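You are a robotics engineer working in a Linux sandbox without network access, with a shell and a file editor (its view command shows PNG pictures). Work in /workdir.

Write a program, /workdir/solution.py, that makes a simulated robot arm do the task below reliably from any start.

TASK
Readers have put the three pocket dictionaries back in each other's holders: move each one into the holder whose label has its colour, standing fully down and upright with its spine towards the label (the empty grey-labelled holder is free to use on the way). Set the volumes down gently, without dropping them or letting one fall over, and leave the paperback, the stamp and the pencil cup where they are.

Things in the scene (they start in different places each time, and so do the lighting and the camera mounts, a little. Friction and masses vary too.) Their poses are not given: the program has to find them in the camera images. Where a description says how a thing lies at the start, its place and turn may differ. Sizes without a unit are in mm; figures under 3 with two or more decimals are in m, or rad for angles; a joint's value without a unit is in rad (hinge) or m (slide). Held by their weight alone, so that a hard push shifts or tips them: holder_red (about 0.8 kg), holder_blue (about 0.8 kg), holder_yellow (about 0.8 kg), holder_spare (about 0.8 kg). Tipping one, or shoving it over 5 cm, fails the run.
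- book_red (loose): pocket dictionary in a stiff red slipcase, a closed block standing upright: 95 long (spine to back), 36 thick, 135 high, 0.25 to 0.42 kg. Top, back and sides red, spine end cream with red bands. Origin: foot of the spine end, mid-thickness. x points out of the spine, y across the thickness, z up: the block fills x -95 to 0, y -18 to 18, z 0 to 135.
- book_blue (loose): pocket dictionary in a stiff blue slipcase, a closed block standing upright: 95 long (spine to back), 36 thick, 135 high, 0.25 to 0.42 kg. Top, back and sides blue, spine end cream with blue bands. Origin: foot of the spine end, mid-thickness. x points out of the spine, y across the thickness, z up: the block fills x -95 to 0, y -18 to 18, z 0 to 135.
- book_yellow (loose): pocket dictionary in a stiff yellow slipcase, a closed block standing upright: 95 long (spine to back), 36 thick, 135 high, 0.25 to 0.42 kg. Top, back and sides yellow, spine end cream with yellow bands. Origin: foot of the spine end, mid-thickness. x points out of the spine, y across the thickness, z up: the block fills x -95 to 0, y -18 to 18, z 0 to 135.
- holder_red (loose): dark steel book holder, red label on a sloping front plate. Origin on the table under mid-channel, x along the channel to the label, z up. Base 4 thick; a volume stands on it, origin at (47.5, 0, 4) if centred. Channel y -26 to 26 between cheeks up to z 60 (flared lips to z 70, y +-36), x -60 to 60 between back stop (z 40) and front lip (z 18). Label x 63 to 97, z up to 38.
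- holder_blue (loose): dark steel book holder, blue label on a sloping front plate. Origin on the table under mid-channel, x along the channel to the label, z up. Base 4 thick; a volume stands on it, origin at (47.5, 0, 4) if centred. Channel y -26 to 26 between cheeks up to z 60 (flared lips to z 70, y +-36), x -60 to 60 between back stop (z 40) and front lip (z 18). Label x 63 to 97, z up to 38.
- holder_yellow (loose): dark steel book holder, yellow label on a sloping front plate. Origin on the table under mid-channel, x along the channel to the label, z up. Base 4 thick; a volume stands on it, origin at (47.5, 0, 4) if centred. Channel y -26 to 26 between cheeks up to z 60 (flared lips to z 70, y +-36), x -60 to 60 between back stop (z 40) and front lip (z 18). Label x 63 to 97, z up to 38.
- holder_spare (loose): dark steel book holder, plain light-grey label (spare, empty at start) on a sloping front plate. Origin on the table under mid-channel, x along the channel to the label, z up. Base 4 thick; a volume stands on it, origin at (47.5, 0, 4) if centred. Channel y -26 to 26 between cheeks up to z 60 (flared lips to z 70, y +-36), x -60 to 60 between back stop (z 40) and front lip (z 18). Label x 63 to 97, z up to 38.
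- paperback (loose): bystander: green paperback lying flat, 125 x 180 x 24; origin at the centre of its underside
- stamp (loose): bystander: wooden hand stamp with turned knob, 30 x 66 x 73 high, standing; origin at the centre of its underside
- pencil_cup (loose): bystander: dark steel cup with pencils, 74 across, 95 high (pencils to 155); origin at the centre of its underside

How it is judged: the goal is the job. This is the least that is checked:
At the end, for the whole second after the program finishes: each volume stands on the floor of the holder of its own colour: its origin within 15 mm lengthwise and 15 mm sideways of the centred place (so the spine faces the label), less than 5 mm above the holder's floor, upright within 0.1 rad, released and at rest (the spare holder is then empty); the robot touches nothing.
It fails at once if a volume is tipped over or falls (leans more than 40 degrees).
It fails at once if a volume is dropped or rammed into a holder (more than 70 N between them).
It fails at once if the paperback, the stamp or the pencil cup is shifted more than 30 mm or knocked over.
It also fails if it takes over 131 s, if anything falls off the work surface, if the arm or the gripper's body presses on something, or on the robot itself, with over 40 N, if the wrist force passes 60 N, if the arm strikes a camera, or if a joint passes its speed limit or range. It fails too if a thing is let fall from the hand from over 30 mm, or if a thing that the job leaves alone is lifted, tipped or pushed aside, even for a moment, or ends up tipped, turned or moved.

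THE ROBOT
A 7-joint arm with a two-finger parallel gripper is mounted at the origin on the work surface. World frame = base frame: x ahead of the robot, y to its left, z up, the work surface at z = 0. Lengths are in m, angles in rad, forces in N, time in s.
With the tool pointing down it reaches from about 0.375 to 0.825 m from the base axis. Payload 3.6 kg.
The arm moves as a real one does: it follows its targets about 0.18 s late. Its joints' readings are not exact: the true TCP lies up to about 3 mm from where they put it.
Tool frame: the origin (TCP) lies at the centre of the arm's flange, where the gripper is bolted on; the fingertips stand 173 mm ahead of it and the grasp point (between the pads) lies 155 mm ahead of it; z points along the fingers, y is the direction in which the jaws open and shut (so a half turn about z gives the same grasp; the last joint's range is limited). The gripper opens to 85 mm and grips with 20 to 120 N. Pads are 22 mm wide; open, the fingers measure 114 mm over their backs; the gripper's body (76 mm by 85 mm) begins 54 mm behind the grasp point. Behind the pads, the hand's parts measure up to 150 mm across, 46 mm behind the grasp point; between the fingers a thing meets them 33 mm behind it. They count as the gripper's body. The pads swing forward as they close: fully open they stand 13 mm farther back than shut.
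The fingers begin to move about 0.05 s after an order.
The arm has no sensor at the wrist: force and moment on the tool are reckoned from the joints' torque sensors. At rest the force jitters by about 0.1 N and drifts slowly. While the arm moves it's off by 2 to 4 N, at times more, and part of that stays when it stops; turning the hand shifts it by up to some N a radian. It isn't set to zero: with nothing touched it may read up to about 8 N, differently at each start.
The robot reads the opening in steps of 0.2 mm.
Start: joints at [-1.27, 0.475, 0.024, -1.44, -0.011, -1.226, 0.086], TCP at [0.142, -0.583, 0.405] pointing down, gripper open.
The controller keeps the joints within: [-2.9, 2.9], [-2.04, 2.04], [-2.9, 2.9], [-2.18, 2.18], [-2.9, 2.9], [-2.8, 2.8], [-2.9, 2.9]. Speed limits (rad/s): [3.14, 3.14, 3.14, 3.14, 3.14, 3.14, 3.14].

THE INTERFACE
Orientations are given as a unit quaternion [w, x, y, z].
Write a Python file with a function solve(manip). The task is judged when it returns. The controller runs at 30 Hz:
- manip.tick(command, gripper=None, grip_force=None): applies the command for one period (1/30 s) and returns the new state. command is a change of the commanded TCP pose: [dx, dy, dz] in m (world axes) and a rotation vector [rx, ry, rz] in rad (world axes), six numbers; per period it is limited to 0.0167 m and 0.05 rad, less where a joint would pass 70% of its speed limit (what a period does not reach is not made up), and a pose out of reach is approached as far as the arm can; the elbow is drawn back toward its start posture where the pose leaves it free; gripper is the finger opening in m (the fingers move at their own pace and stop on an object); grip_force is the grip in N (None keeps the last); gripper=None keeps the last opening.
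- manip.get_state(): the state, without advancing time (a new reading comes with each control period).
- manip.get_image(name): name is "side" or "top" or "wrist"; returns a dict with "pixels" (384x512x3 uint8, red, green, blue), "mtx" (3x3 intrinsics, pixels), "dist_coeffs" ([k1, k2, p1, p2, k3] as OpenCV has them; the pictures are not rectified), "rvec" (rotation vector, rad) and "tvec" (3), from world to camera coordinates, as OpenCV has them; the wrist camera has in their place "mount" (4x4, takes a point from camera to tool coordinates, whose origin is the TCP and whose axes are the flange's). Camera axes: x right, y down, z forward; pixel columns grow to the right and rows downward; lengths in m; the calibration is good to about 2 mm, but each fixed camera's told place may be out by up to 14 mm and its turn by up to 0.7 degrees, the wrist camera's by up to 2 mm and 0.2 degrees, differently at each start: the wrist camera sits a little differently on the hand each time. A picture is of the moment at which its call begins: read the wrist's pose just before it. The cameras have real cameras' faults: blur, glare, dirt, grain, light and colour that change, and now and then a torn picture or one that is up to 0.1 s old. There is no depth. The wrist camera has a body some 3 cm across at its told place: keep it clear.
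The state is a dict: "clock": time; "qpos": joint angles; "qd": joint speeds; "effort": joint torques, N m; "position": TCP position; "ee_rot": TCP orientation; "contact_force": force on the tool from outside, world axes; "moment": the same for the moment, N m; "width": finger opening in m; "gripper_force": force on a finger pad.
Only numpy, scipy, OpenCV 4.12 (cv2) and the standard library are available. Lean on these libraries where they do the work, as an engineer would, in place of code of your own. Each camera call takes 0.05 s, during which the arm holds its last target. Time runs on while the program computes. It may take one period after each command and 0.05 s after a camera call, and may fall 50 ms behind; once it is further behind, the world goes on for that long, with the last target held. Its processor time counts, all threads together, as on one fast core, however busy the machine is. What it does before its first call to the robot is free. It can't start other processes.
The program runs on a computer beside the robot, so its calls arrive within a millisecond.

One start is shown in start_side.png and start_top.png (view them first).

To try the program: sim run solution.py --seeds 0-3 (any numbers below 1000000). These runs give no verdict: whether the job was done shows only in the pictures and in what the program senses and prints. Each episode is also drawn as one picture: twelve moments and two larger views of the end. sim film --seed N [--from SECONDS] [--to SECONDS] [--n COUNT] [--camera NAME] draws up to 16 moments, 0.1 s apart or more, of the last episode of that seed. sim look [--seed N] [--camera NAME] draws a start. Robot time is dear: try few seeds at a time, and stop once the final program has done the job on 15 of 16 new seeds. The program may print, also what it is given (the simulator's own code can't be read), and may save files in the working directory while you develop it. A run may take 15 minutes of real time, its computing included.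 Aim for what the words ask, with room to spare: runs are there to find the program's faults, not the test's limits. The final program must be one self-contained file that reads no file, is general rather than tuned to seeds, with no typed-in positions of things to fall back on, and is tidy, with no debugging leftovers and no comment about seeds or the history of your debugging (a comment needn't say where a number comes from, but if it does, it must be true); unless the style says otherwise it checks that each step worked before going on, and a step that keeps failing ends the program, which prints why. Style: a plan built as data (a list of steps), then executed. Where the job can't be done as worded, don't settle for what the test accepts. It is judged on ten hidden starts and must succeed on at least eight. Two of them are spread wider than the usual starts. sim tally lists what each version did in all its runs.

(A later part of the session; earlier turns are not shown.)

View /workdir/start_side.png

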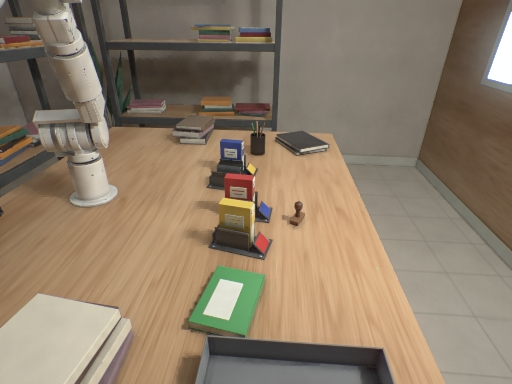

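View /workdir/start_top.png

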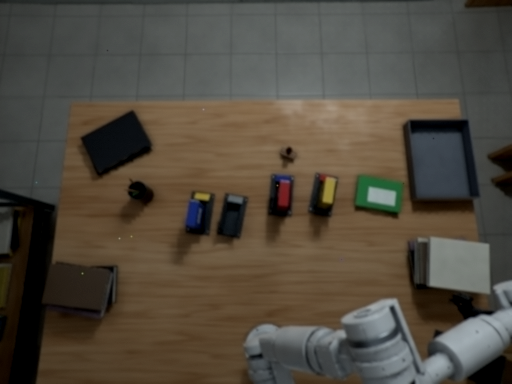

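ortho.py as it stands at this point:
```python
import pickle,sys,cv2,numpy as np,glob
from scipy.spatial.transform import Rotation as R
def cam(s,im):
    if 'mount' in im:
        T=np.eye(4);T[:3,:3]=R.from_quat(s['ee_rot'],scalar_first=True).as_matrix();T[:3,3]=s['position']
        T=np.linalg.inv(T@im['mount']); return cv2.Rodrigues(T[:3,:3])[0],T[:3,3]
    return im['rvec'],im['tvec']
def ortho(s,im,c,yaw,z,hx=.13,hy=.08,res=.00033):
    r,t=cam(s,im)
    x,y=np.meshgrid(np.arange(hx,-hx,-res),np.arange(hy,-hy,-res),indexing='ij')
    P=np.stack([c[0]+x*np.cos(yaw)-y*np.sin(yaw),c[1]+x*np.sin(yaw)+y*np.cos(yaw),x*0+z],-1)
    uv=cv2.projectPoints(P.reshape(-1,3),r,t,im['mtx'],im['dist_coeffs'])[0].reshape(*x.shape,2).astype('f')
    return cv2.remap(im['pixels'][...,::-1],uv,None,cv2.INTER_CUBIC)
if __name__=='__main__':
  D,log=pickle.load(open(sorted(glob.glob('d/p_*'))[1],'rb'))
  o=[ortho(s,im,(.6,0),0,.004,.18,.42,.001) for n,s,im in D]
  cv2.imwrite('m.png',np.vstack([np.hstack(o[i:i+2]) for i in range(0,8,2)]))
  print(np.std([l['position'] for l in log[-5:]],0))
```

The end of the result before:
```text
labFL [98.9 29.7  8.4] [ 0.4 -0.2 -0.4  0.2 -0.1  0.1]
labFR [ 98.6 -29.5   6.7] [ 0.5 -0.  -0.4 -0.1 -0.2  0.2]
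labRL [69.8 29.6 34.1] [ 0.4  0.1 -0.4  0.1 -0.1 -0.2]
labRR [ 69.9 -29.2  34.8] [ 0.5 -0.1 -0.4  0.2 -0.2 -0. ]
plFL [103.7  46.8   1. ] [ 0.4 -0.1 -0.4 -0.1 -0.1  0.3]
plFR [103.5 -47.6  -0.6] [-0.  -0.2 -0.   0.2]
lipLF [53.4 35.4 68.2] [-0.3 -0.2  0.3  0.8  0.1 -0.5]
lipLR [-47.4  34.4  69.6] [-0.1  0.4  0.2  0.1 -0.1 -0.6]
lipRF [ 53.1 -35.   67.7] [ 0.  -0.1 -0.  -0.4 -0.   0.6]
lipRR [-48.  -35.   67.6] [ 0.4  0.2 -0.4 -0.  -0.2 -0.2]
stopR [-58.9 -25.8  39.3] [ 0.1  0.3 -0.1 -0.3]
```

```bash
cd /workdir; cat > t3.py <<'E'
from ortho import *
from scipy.optimize import least_squares
D,log=pickle.load(open(sorted(glob.glob('d/p_*'))[1],'rb'))
def f(p):
    r=[]
    for l in log[::10]:
        q=l['qpos']; A=R.from_euler('ZY',[q[0],q[1]]); B=A*R.from_euler('ZY',[q[2],-q[3]])
        T=R.from_quat(l['ee_rot'],scalar_first=True)
        r+=list([0,0,p[0]]+A.apply([0,0,p[1]])+B.apply([0,0,p[2]])+T.apply([0,0,p[3]])-l['position'])
    return r
s=least_squares(f,[.3,.4,.4,.2]);print(s.x,np.abs(s.fun).max())
E
python3 t3.py; for s in $(seq 10 33); do sim look --seed $s --camera top >/dev/null; done; python3 -c "
import cv2,numpy as np
im=[cv2.imread(f'pics/look_{i}.png')[100:290,90:450] for i in range(9,33)]
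cv2.imwrite('m.png',np.vstack([np.hstack(im[i:i+4]) for i in range(0,24,4)]))"
```

View /workdir/m.png

```text
[4.66306529 0.65650865 0.33292044 4.72557012] 0.06815767317200483
```

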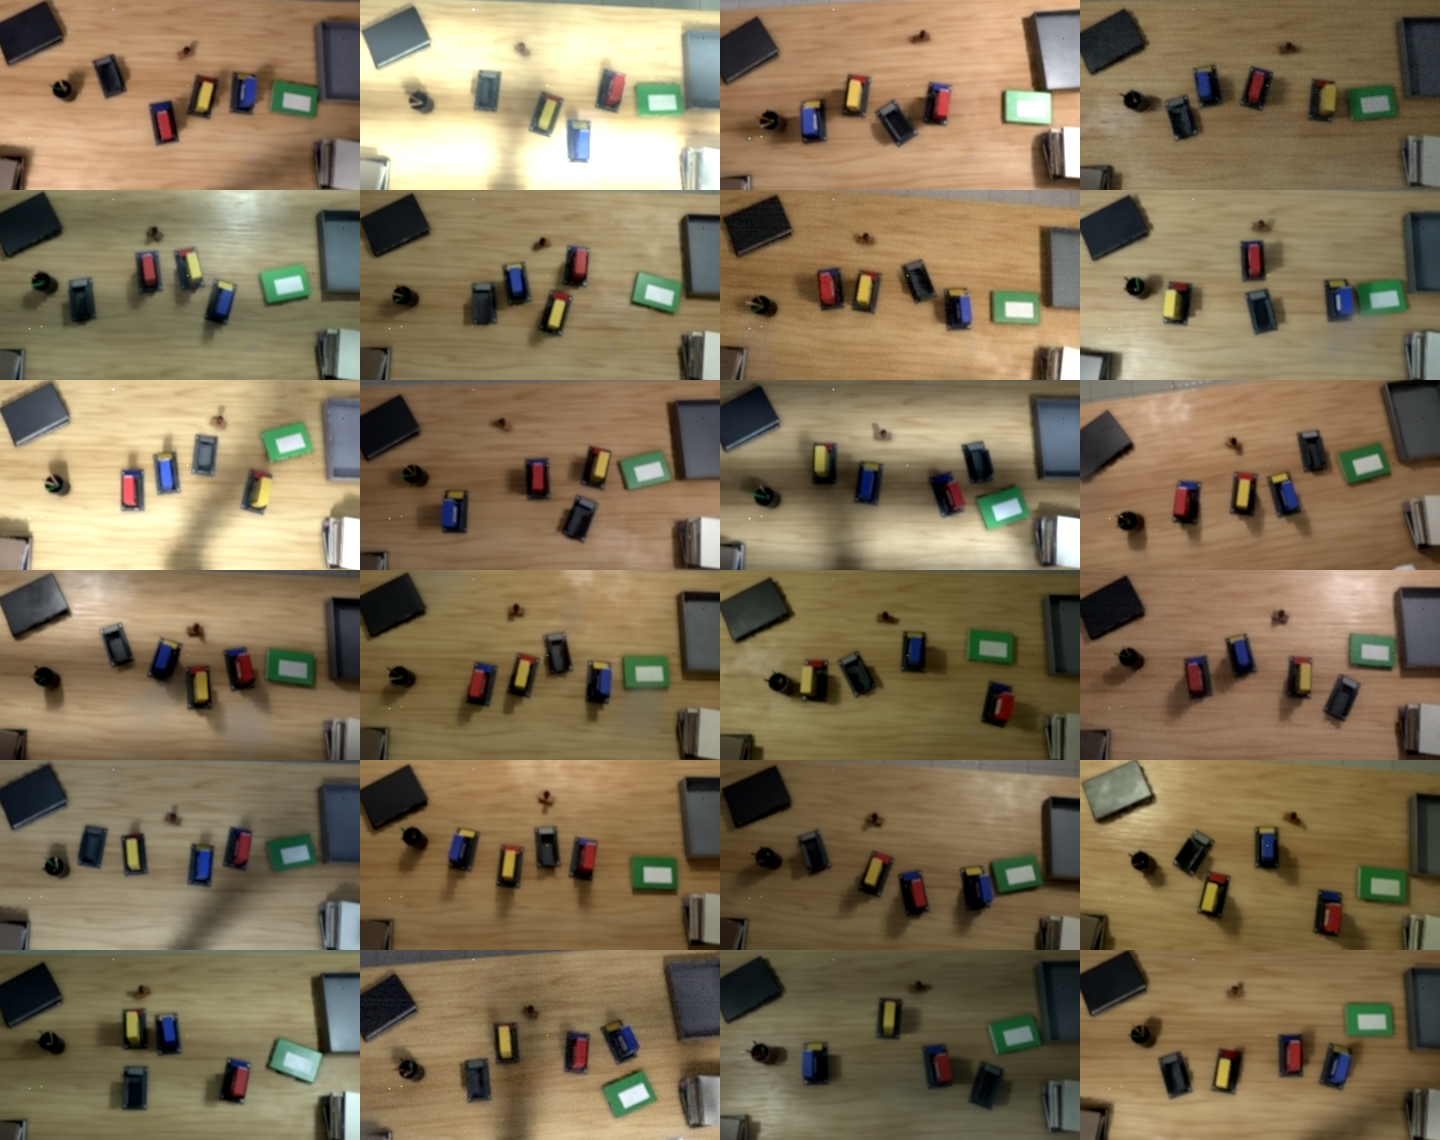

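```bash
cd /workdir; cat > solution.py <<'E'
"""Move three pocket dictionaries into the holders labelled with their colours.

The top camera proposes where the holders are; the wrist camera confirms each one,
measures it and reads its colours. The moves are then planned as a list of steps
and executed, each step checking its own result.

Lengths are in m. A planar pose is an array (x, y, yaw).
"""
from collections import deque, namedtuple

import cv2
import numpy as np
from scipy.optimize import least_squares, linear_sum_assignment
from scipy.spatial.transform import Rotation

cv2.setNumThreads(1)

# Things. A book's pose is that of its centre, with x towards the spine.
BOOK_LENGTH, BOOK_THICKNESS, BOOK_HEIGHT = 0.095, 0.036, 0.135
FLOOR_Z = 0.004
BOOK_TOP_Z = FLOOR_Z + BOOK_HEIGHT
LIP_Z = 0.070
TALLEST_Z = 0.155
# A holder's base plate and the coloured face of its label, measured in wrist pictures.
PLATE_BACK, PLATE_FRONT, PLATE_SIDE = -0.068, 0.1005, 0.0463
LABEL_FOOT, LABEL_HEAD, LABEL_SIDE = (0.096, 0.009), (0.067, 0.036), 0.0295
# Rough colours, scaled to a brightest channel of 1.
COLOURS = {"red": (1.0, 0.27, 0.25), "blue": (0.33, 0.45, 1.0),
           "yellow": (1.0, 0.82, 0.32), "grey": (1.0, 0.96, 0.88)}
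SPARE = "grey"

# Robot.
RATE = 30
LAG_TICKS = 5
REACH = (0.36, 0.84)
GRASP_Z = BOOK_TOP_Z + 0.137        # TCP height at which the pads lie just below a book's top
TRAVEL_Z = GRASP_Z + TALLEST_Z + 0.020
VIEW_Z = 0.430
VIEW_OFFSET = (0.015, -0.016)       # in the holder's frame: puts the camera over the label
WIDE_OPEN, JUST_OPEN = 0.085, 0.060
GRIP_FORCE = 60.0
BUMP_FORCE, TOUCH_FORCE = 12.0, 5.0
ATTEMPTS = 3


class Failure(Exception):
    """A step did not work."""


# ---------------------------------------------------------------- geometry

def to_world(pose, points):
    """Points (..., 3) given in the frame of a planar pose, in world coordinates."""
    turn = Rotation.from_euler("z", pose[2]).as_matrix()
    return np.asarray(points) @ turn.T + [pose[0], pose[1], 0.0]


def moved(pose, dx, dy, dyaw=0.0):
    """A planar pose moved within its own frame."""
    return np.append(to_world(pose, (dx, dy, 0.0))[:2], pose[2] + dyaw)


def relative(pose, frame):
    """A planar pose as seen from another."""
    shift = Rotation.from_euler("z", -frame[2]).apply([*(pose - frame)[:2], 0.0])
    return np.append(shift[:2], pose[2] - frame[2])


def tool_rotation(state):
    return Rotation.from_quat(state["ee_rot"], scalar_first=True)


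# ---------------------------------------------------------------- vision

class View:
    """An undistorted picture (the median of three) with its projection matrix."""

    def __init__(self, manip, camera):
        state = manip.get_state()
        shots = [manip.get_image(camera) for _ in range(3)]
        shot = shots[0]
        if "mount" in shot:
            tool = np.eye(4)
            tool[:3, :3], tool[:3, 3] = tool_rotation(state).as_matrix(), state["position"]
            extrinsic = np.linalg.inv(tool @ shot["mount"])[:3]
        else:
            extrinsic = np.column_stack([cv2.Rodrigues(shot["rvec"])[0], shot["tvec"]])
        pixels = np.sort([s["pixels"] for s in shots], axis=0)[1]
        self.pixels = cv2.undistort(pixels, shot["mtx"], shot["dist_coeffs"]).astype(np.float32)
        self.projection = shot["mtx"] @ extrinsic

    def sample(self, points):
        """The colours seen at a grid (m, n, 3) of world points."""
        uvw = points @ self.projection[:, :3].T + self.projection[:, 3]
        uv = (uvw[..., :2] / uvw[..., 2:]).astype(np.float32)
        return cv2.remap(self.pixels, uv, None, cv2.INTER_LINEAR, borderMode=cv2.BORDER_REPLICATE)

    def rectify(self, image, pose, z, xs, ys):
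        """An image resampled on a level grid in a pose's frame: rows xs, columns ys."""
        origin, column, row = to_world(pose, [(xs[0], ys[0], z), (xs[0], ys[1], z), (xs[1], ys[0], z)])
        grid = np.vstack([np.column_stack([column - origin, row - origin, origin]), (0, 0, 1)])
        return cv2.warpPerspective(image, self.projection @ grid, (len(ys), len(xs)),
                                   flags=cv2.INTER_LINEAR | cv2.WARP_INVERSE_MAP,
                                   borderMode=cv2.BORDER_REPLICATE)

    def colour(self, pose, start, end, half_width):
        """The median colour of a strip along a pose's x axis, between two points (x, z)."""
        strip = [[(x, y, z) for y in np.linspace(-half_width, half_width, 9)]
                 for x, z in np.linspace(start, end, 12)]
        return np.median(self.sample(to_world(pose, strip)), axis=(0, 1))


# An edge runs from start to end; the normal is level and points out of its face.
Edge = namedtuple("Edge", "start end normal")

PLATE_EDGES = [
    Edge((PLATE_FRONT, -0.043, 0.002), (PLATE_FRONT, 0.043, 0.002), (1, 0, 0)),
    *(Edge((-0.050, s * PLATE_SIDE, 0.003), (0.097, s * PLATE_SIDE, 0.003), (0, s, 0)) for s in (-1, 1)),
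]
LABEL_EDGES = [
    *(Edge((x, -0.026, z), (x, 0.026, z), (s, 0, 0)) for s, (x, z) in ((1, LABEL_FOOT), (-1, LABEL_HEAD))),
    *(Edge((0.093, s * LABEL_SIDE, 0.012), (0.070, s * LABEL_SIDE, 0.033), (0, s, 0)) for s in (-1, 1)),
]
BOOK_EDGES = [
    Edge((-BOOK_LENGTH / 2, -0.016, BOOK_TOP_Z), (-BOOK_LENGTH / 2, 0.016, BOOK_TOP_Z), (-1, 0, 0)),
    *(Edge((-0.044, s * BOOK_THICKNESS / 2, BOOK_TOP_Z), (0.042, s * BOOK_THICKNESS / 2, BOOK_TOP_Z), (0, s, 0))
      for s in (-1, 1)),
]


def span(low, high, step):
    return np.arange(low, high + step / 2, step)


def search_outline(view, image, guess, edges, reach, turn):
    """The pose near a guess at which an image is most brighter inside the edges than outside."""
    step, band = 0.001, 0.004
    ends = np.array([point for edge in edges for point in edge[:2]])
    low, high = ends.min(axis=0) - 2 * band, ends.max(axis=0) + 2 * band
    xs, ys = (span(low[i] - reach, high[i] + reach, step) for i in (0, 1))
    margin = round(reach / step)
    template = np.zeros((len(xs) - 2 * margin, len(ys) - 2 * margin), np.float32)
    for edge in edges:
        weight = np.linalg.norm(np.subtract(edge.end, edge.start)) ** -0.5
        for side in (-1, 1):
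            corners = (edge.start, edge.end + side * band * np.array(edge.normal))
            a, b = (np.rint((np.array(c)[1::-1] - low[1::-1]) / step).astype(int) for c in corners)
            half = cv2.rectangle(np.zeros_like(template), tuple(a), tuple(b), 1.0, cv2.FILLED)
            template -= side * weight * half
    matches = []
    for dyaw in span(-turn, turn, 0.025):
        pose = moved(guess, 0, 0, dyaw)
        patch = view.rectify(image, pose, ends[:, 2].mean(), xs, ys)
        _, score, _, (column, row) = cv2.minMaxLoc(cv2.matchTemplate(patch, template, cv2.TM_CCORR))
        matches.append((score, moved(pose, (row - margin) * step, (column - margin) * step)))
    return max(matches, key=lambda match: match[0])[1]


def fit_edges(view, pose, edges):
    """Refine a pose on the picture's edges. Also gives the share of each edge that fits."""
    runs = [np.linspace(e.start, e.end, round(np.linalg.norm(np.subtract(e.end, e.start)) / 0.002))
            for e in edges]
    owner = np.repeat(np.arange(len(edges)), [len(run) for run in runs])
    points, normals = np.vstack(runs), np.array([e.normal for e in edges], float)[owner]
    jacobian = np.column_stack([normals[:, :2], np.cross(points, normals)[:, 2]])
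    for window in (0.004, 0.003, 0.003):
        offsets = span(-window, window, 0.0002)
        profiles = view.sample(to_world(pose, points[:, None] + offsets[:, None] * normals[:, None]))
        profiles = cv2.GaussianBlur(profiles, (0, 0), sigmaX=2.5, sigmaY=0.8)
        slope = np.linalg.norm(np.gradient(profiles, axis=1), axis=2)
        found = offsets[slope.argmax(axis=1)]
        fit = least_squares(lambda d: (jacobian @ d - found) * 1000, np.zeros(3), loss="cauchy", f_scale=0.7)
        pose = moved(pose, *fit.x)
    fits = np.abs(fit.fun) < 1.3
    return pose, np.bincount(owner, fits) / np.bincount(owner)


def propose_holders(view, count=8):
    """Rough poses of holder-sized dark patches within reach in the top view, best first."""
    step = 0.004
    xs, ys = span(0.15, 1.0, step), span(-0.8, 0.8, step)
    table = view.rectify(view.pixels, np.zeros(3), 0.02, xs, ys)
    wood = cv2.medianBlur(table.astype(np.uint8), 91)
    darkness = np.clip(1 - ((table + 5) / (wood + 5.0)).min(axis=2), 0, 0.7).astype(np.float32)
    yaws = span(-1.2, 1.2, 0.1)
    scores = []
    for yaw in yaws:
        boxes = np.zeros((2, 71, 71), np.float32)
        for box, rim in zip(boxes, (0.0, 0.040)):
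            size = ((2 * PLATE_SIDE + rim) / step, (PLATE_FRONT - PLATE_BACK + rim) / step)
            cv2.fillConvexPoly(box, np.rint(cv2.boxPoints(((35, 35), size, -np.degrees(yaw)))).astype(int), 1.0)
        inside, ring = boxes[0], boxes[1] - boxes[0]
        scores.append(cv2.filter2D(darkness, -1, inside / inside.sum() - ring / ring.sum()))
    score, yaw = np.max(scores, axis=0), yaws[np.argmax(scores, axis=0)]
    x, y = np.meshgrid(xs, ys, indexing="ij")
    score[(np.hypot(x, y) < REACH[0]) | (np.hypot(x, y) > REACH[1])] = -np.inf
    proposals = []
    for _ in range(count):
        best = np.unravel_index(score.argmax(), score.shape)
        proposals.append(moved((x[best], y[best], yaw[best]), -(PLATE_FRONT + PLATE_BACK) / 2, 0))
        score[np.hypot(x - x[best], y - y[best]) < 0.085] = -np.inf
    return proposals


def measure_holder(view, guess, reach, turn):
    """The pose of the holder near a guess, or None if there is none."""
    red, _, blue = cv2.split(view.pixels)
    steel = -np.log(np.maximum(red - 0.5 * blue, 0) + 0.25 * np.median(red))
    pose = search_outline(view, steel, guess, PLATE_EDGES, reach, turn)
    pose, shares = fit_edges(view, pose, PLATE_EDGES + LABEL_EDGES)
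    return pose if shares[:3].min() > 0.25 and shares.mean() > 0.55 else None


def measure_book(view, holder):
    """The pose of the book standing in a holder, or None if it is not made out."""
    lab = cv2.cvtColor(view.pixels / 255, cv2.COLOR_RGB2Lab)
    cover = cv2.cvtColor(book_colour(view, holder).reshape(1, 1, 3) / 255, cv2.COLOR_RGB2Lab)
    likeness = -np.minimum(np.linalg.norm((lab - cover) * np.float32((0.5, 1, 1)), axis=2), 20)
    pose = search_outline(view, likeness, holder, BOOK_EDGES, 0.018, 0.175)
    pose, shares = fit_edges(view, pose, BOOK_EDGES)
    return pose if shares[0] > 0.4 and shares[1:].mean() > 0.45 else None


def label_colour(view, holder):
    foot, head = np.linspace(LABEL_FOOT, LABEL_HEAD, 6)[[1, -2]]
    return view.colour(holder, foot, head, 0.022)


def book_colour(view, holder):
    """The colour of a book's top; that of the holder's floor if the holder is empty."""
    return view.colour(holder, (0.0, BOOK_TOP_Z), (0.030, BOOK_TOP_Z), 0.008)


def colour_distances(colour):
    return np.linalg.norm(np.array(list(COLOURS.values())) - colour / colour.max(), axis=1)


def name_colours(colours):
    """Give each of four colours a different name."""
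    _, chosen = linear_sum_assignment([colour_distances(c) ** 2 for c in colours])
    return [list(COLOURS)[i] for i in chosen]


# ---------------------------------------------------------------- motion

class Arm:
    """Moves the downward-pointing tool, trimming away the arm's steady errors.

    Tool poses are (x, y, z, yaw).
    """

    def __init__(self, manip):
        self.manip = manip
        self.state = manip.get_state()
        x_axis = tool_rotation(self.state).apply([1, 0, 0])
        self.target = np.append(self.state["position"], np.arctan2(x_axis[1], x_axis[0]))
        self.history = deque([self.target] * (LAG_TICKS + 1), LAG_TICKS + 1)
        self.forces = deque([self.state["contact_force"]], 10)

    def error(self, target):
        """The shift and turn that would take the tool to a pose."""
        wanted = Rotation.from_euler("xz", [np.pi, target[3]])
        turn = (wanted * tool_rotation(self.state).inv()).as_rotvec()
        return np.append(target[:3] - self.state["position"], turn)

    def force(self, ticks=3):
        return np.mean(list(self.forces)[-ticks:], axis=0)

    def tick(self, target, trim=(1, 1, 1, 1, 1, 1), **gripper):
        step = target - self.target
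        command = np.array([*step[:3], 0.0, 0.0, step[3]])
        if np.all(np.abs(target - self.history[0]) < (0.01, 0.01, 0.03, 0.03)):
            command += 0.07 * np.multiply(trim, np.clip(self.error(self.history[0]), -0.01, 0.01))
        self.target = target
        self.history.append(target)
        self.state = self.manip.tick(command, **gripper)
        self.forces.append(self.state["contact_force"])

    def wait(self, seconds, **options):
        for _ in range(round(seconds * RATE)):
            self.tick(self.target, **options)

    def move(self, target, speed=0.25, guard=None):
        """Move smoothly in a line. Stops and gives False if the force changes by more than guard."""
        start, rest = self.target, self.force(10)
        path = np.asarray(target) - start
        seconds = max(np.linalg.norm(path[:3]) / speed, abs(path[3]) / 0.8, 0.35)
        for phase in np.linspace(0, np.pi, round(seconds * RATE) + 1)[1:]:
            self.tick(start + path * (1 - np.cos(phase)) / 2)
            if guard and np.linalg.norm(self.force() - rest) > guard:
                self.halt()
                return False
        return True

    def halt(self):
        """Take the target back to the height at which the tool is."""
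        target = self.target.copy()
        target[2] = self.state["position"][2]
        self.history.extend([target] * len(self.history))
        self.tick(target, trim=0)

    def settle(self, tolerance=0.0008):
        """Wait until the tool rests at its target."""
        calm = 0
        for _ in range(2 * RATE):
            self.tick(self.target)
            error = self.error(self.target)
            close = np.linalg.norm(error[:3]) < tolerance and np.linalg.norm(error[3:]) < 6 * tolerance
            calm = calm + 1 if close else 0
            if calm >= 5:
                return
        if np.linalg.norm(error[:3]) > 0.005 or np.linalg.norm(error[3:]) > 0.03:
            raise Failure(f"the arm does not reach {self.target.round(3)}")

    def set_height(self, z, **options):
        return self.move([*self.target[:2], z, self.target[3]], **options)

    def travel(self, pose, z):
        """Go over a planar pose at height z, rising first if the tool is well below that."""
        if self.target[2] < z - 0.03:
            self.set_height(z)
        self.move([pose[0], pose[1], z, pose[2]])

    def touch_down(self, lowest):
        """Creep down until something bears on the tool. Gives False if nothing does."""
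        rest = self.force(10)[2]
        while self.target[2] > lowest:
            self.tick(self.target - (0, 0, 0.008 / RATE, 0), trim=(1, 1, 0, 1, 1, 1))
            if self.force()[2] - rest > TOUCH_FORCE:
                self.halt()
                return True
        return False

    def set_jaws(self, width):
        """Order an opening and wait until the fingers have stopped. Gives the opening reached."""
        widths = deque(maxlen=5)
        for count in range(2 * RATE):
            self.tick(self.target, trim=0, gripper=width, grip_force=GRIP_FORCE)
            widths.append(self.state["width"])
            if count > 8 and np.ptp(widths) < 0.0003:
                break
        return widths[-1]

    def order_jaws(self, width):
        self.tick(self.target, gripper=width)


# ---------------------------------------------------------------- the job

Step = namedtuple("Step", "action book holder")


def make_plan(contents):
    """The steps that sort the books, given the book (or None) that each holder contains."""
    contents = dict(contents)
    plan = []
    while wrong := [holder for holder, book in contents.items() if book not in (None, holder)]:
        free = next(holder for holder, book in contents.items() if book is None)
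        source = next((holder for holder in wrong if contents[holder] == free), wrong[0])
        book = contents[source]
        plan += [Step("pick", book, source), Step("place", book, free), Step("check", book, free)]
        contents[source], contents[free] = None, book
    return plan


class Job:
    def __init__(self, manip):
        self.manip = manip
        self.arm = Arm(manip)
        self.holders = {}

    def look_at(self, pose):
        self.arm.order_jaws(WIDE_OPEN)
        self.arm.travel(moved(pose, *VIEW_OFFSET), VIEW_Z)
        self.arm.settle(0.0015)
        return View(self.manip, "wrist")

    def find_holder(self, guess):
        """Centre the wrist camera on the holder near a guess. Gives its pose and picture, or None."""
        for _ in range(ATTEMPTS):
            view = self.look_at(guess)
            pose = measure_holder(view, guess, reach=0.040, turn=0.35)
            if pose is None:
                return None
            if np.all(np.abs(relative(pose, guess)) < (0.010, 0.005, 0.05)):
                return pose, view
            guess = pose
        return None

    def survey(self):
        """Find the four holders. Gives the book (or None) in each."""
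        proposals = propose_holders(View(self.manip, "top"))
        likeliest = sorted(proposals[:4], key=lambda pose: pose[1])
        found = []
        for guess in likeliest + proposals:
            if any(np.linalg.norm((guess - pose)[:2]) < 0.06 for pose, _ in found):
                continue
            result = self.find_holder(guess)
            if result and all(np.linalg.norm((result[0] - pose)[:2]) > 0.06 for pose, _ in found):
                found.append(result)
            if len(found) == len(COLOURS):
                break
        else:
            raise Failure(f"only {len(found)} of the holders were found")
        labels = name_colours([label_colour(view, pose) for pose, view in found])
        books = name_colours([book_colour(view, pose) for pose, view in found])
        self.holders = {label: pose for label, (pose, _) in zip(labels, found)}
        return {label: None if book == SPARE else book for label, book in zip(labels, books)}

    def inspect(self, book, holder):
        """Measure a holder afresh and the book that should be in it. Gives the book's pose."""
        for dx in (0.0, 0.015, -0.010):
            view = self.look_at(moved(self.holders[holder], dx, 0))
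            pose = measure_holder(view, self.holders[holder], reach=0.015, turn=0.1)
            if pose is None:
                continue
            self.holders[holder] = pose
            distances = dict(zip(COLOURS, colour_distances(book_colour(view, pose))))
            del distances[SPARE]
            book_pose = measure_book(view, pose)
            if book_pose is not None and min(distances, key=distances.get) == book:
                return book_pose
        raise Failure(f"the {book} book is not seen in the {holder} holder")

    def holding(self):
        return abs(self.arm.state["width"] - BOOK_THICKNESS) < 0.004

    def pick(self, book, holder):
        arm = self.arm
        for _ in range(ATTEMPTS):
            pose = self.inspect(book, holder)
            arm.order_jaws(JUST_OPEN)
            arm.travel(pose, GRASP_Z + 0.055)
            arm.settle()
            if arm.set_height(GRASP_Z, speed=0.045, guard=BUMP_FORCE):
                arm.settle()
                arm.set_jaws(0.0)
                if self.holding():
                    break
                arm.set_jaws(JUST_OPEN)
            print(f"the grasp of the {book} book missed")
            arm.set_height(VIEW_Z, speed=0.12)
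        else:
            raise Failure(f"the {book} book could not be grasped")
        if not arm.set_height(GRASP_Z + LIP_Z + 0.010, speed=0.06, guard=2 * BUMP_FORCE):
            raise Failure(f"the {book} book is caught in the {holder} holder")
        arm.set_height(TRAVEL_Z, speed=0.15)
        if not self.holding():
            raise Failure(f"the {book} book left the hand")

    def lower_into(self, pose):
        """Lower the book in hand into a holder. Gives whether it came to stand on the floor."""
        arm = self.arm
        arm.travel(pose, TRAVEL_Z)
        arm.wait(0.2)
        arm.set_height(GRASP_Z + LIP_Z + 0.012, speed=0.12)
        arm.settle()
        if not arm.set_height(GRASP_Z + 0.005, speed=0.035, guard=BUMP_FORCE):
            return False
        arm.settle()
        return arm.touch_down(GRASP_Z - 0.008)

    def place(self, book, holder):
        arm = self.arm
        for _ in range(ATTEMPTS):
            if self.lower_into(self.holders[holder]):
                break
            print(f"the {book} book did not seat in the {holder} holder")
            arm.set_height(TRAVEL_Z, speed=0.10)
        else:
            raise Failure(f"the {book} book does not go into the {holder} holder")
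        if arm.set_jaws(JUST_OPEN) < JUST_OPEN - 0.005:
            raise Failure("the gripper does not open")
        arm.set_height(GRASP_Z + 0.055, speed=0.08)

    def check(self, book, holder):
        pose = self.inspect(book, holder)
        dx, dy, dyaw = relative(pose, self.holders[holder])
        print(f"{book} book in {holder} holder, off centre by {dx * 1000:.1f} mm lengthwise, "
              f"{dy * 1000:.1f} mm sideways, {np.degrees(dyaw):.1f} degrees")
        if abs(dx) > 0.013 or abs(dy) > 0.009:
            raise Failure(f"the {book} book is not seated in the {holder} holder")


def solve(manip):
    job = Job(manip)
    actions = {"pick": job.pick, "place": job.place, "check": job.check}
    try:
        contents = job.survey()
        print("found, by holder:", contents)
        for step in make_plan(contents):
            actions[step.action](step.book, step.holder)
        print("all books are in their holders")
    except Failure as failure:
        print("stopped:", failure)
E
cat > t4.py <<'E'
import solution as S,pickle,glob,cv2,numpy as np,time
D,_=pickle.load(open(sorted(glob.glob('d/p_*'))[0],'rb'))
class M:
    def __init__(s,st,im): s.s,s.i=st,im
    def get_state(s): return s.s
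    def get_image(s,n): return s.i
def draw(v,img,pose,edges,col):
    for e in edges:
        p=S.to_world(pose,[e.start,e.end])@v.projection[:,:3].T+v.projection[:,3]; p=p[:,:2]/p[:,2:]
        cv2.line(img,*[tuple(np.rint(q).astype(int)) for q in p],col,1)
if __name__=='__main__':
  out=[]
  for i in [*range(1,7),*range(9,33)]:
    im=dict(D[0][2]); im['pixels']=cv2.imread(f'pics/look_{i}.png')[...,::-1].copy()
    v=S.View(M(D[0][1],im),'top'); t=time.time(); P=S.propose_holders(v); t=time.time()-t
    img=v.pixels[...,::-1].astype('uint8').copy()
    for k,p in enumerate(P): draw(v,img,p,S.PLATE_EDGES,(0,255,0) if k<4 else (255,0,255))
    out.append(img[110:290,90:450])
  print(t)
  cv2.imwrite('m.png',np.vstack([np.hstack(out[i:i+5]) for i in range(0,30,5)]))
E
python3 t4.py
```

View /workdir/m.png

```text
1.4385476112365723
```

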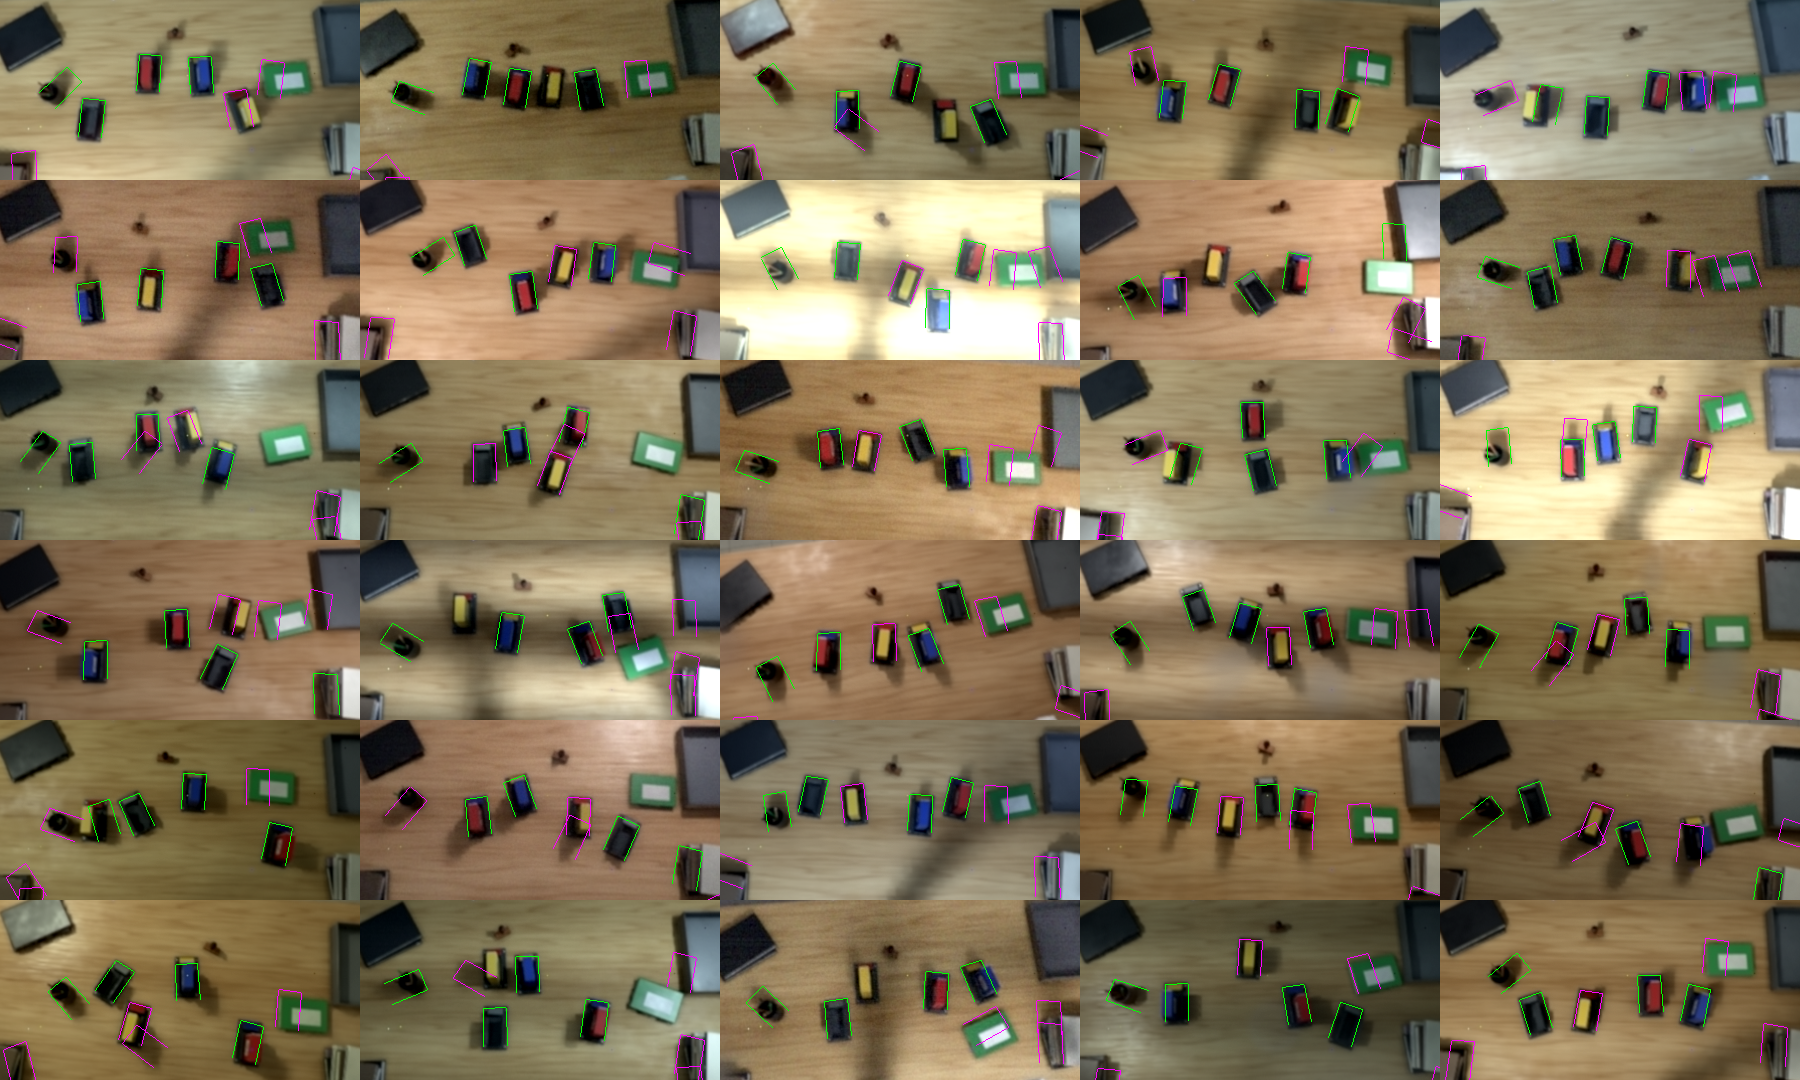

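```bash
cd /workdir; python3 - <<'E'
s=open('solution.py').read()
a=s.index('    wood = cv2.medianBlur'); b=s.index('    score, yaw = np.max')
s=s[:a]+'''    ratio = (table + 8) / (cv2.medianBlur(table.astype(np.uint8), 91) + np.float32(8))
    darker, tinted = (0.8 - ratio.min(axis=2)) / 0.3, (np.ptp(np.log(ratio), axis=2) - 0.15) / 0.2
    not_wood = np.clip(np.maximum(darker, tinted), 0, 1)
    half_length = (PLATE_FRONT - PLATE_BACK) / 2
    dx, dy = np.meshgrid(*[span(-0.128, 0.128, step)] * 2, indexing="ij")
    yaws = span(-1.2, 1.2, 0.1)
    scores = []
    for yaw in yaws:
        along, across = dx * np.cos(yaw) + dy * np.sin(yaw), dy * np.cos(yaw) - dx * np.sin(yaw)
        outside = np.maximum(np.abs(along) - half_length, np.abs(across) - PLATE_SIDE)
        zones = ((outside < 0) & (along > 0.03), (outside < 0) & (along < -0.03), outside < 0,
                 (outside > 0) & (outside < 0.025))
        front, back, whole, ring = (cv2.filter2D(not_wood, -1, zone / zone.sum()) for zone in zones)
        scores.append(np.minimum(front, back) + whole - 1.5 * ring)
'''+s[b:]
s=s.replace('holder-sized dark patches within','holder-sized things within').replace("xs, ys = span(0.15, 1.0, step), span(-0.8, 0.8, step)","xs, ys = span(0.2, 0.96, step), span(-0.72, 0.72, step)")
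open('solution.py','w').write(s)
E
python3 t4.py
cat > t5.py <<'E'
from t4 import *
np.set_printoptions(precision=3,suppress=True)
out=[]
for f in sorted(glob.glob('d/p_*')):
    D,_=pickle.load(open(f,'rb'))
    P=S.propose_holders(S.View(M(*D[0][1:]),'top'),6)
    for n,s,im in D[2:]:
        v=S.View(M(s,im),'wrist'); img=v.pixels[...,::-1].astype('uint8').copy()
        for p in P:
            if abs(p[1]-s['position'][1])>.16: continue
            t=time.time();h=S.measure_holder(v,p,.04,.35);t=time.time()-t
            print(p,h,round(t,2),end=' ')
            if h is not None:
                draw(v,img,h,S.PLATE_EDGES+S.LABEL_EDGES,(0,255,0))
                b=S.measure_book(v,h)
                if b is not None: draw(v,img,b,S.BOOK_EDGES,(255,0,255)); print(S.relative(b,h),end='')
            print()
        out.append(img)
cv2.imwrite('m2.png',np.vstack([np.hstack(out[i:i+3]) for i in range(0,12,3)]))
E
python3 t5.py
```

View /workdir/m.png

View /workdir/m2.png

```text
1.483774185180664
[ 0.444 -0.233  0.3  ] [ 0.457 -0.256  0.283] 0.2 [-0.003  0.005 -0.028]
[ 0.608  0.138 -0.1  ] [ 0.62   0.126 -0.04 ] 0.2 [-0.004 -0.001 -0.028]
[ 0.588 -0.076  0.   ] [ 0.567 -0.116  0.052] 0.2 [-0.006  0.005  0.233]
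[ 0.608  0.138 -0.1  ] None 0.2 
[ 0.432  0.37  -0.1  ] None 0.21 
[ 0.608  0.138 -0.1  ] [ 0.621  0.125 -0.049] 0.21 [-0.003 -0.002 -0.017]
[ 0.608  0.138 -0.1  ] [ 0.621  0.125 -0.04 ] 0.2 [-0.004 -0.001 -0.032]
[ 0.588 -0.076  0.   ] [ 0.603 -0.093  0.026] 0.2 [0.005 0.002 0.006]
[ 0.588 -0.076  0.   ] [ 0.602 -0.094  0.039] 0.16 [ 0.004  0.004 -0.01 ]
[ 0.444 -0.233  0.3  ] [ 0.457 -0.256  0.277] 0.16 [ 0.014  0.004 -0.012]
[ 0.536 -0.21   0.1  ] [ 0.527 -0.209  0.13 ] 0.2 [ 0.021  0.    -0.042]
[ 0.568  0.089 -0.3  ] [ 0.553  0.087 -0.256] 0.19 [-0.005 -0.002  0.014]
[ 0.62   0.251 -0.2  ] [ 0.607  0.251 -0.209] 0.19 [ 0.003 -0.002  0.007]
[ 0.62   0.251 -0.2  ] [ 0.607  0.25  -0.206] 0.19 [ 0.003 -0.002  0.002]
[ 0.568  0.089 -0.3  ] None 0.21 
[ 0.568  0.089 -0.3  ] [ 0.554  0.087 -0.257] 0.2 [ 0.005 -0.002 -0.001]
[ 0.536 -0.21   0.1  ] [ 0.527 -0.21   0.132] 0.2 [0.014 0.011 0.045]
```

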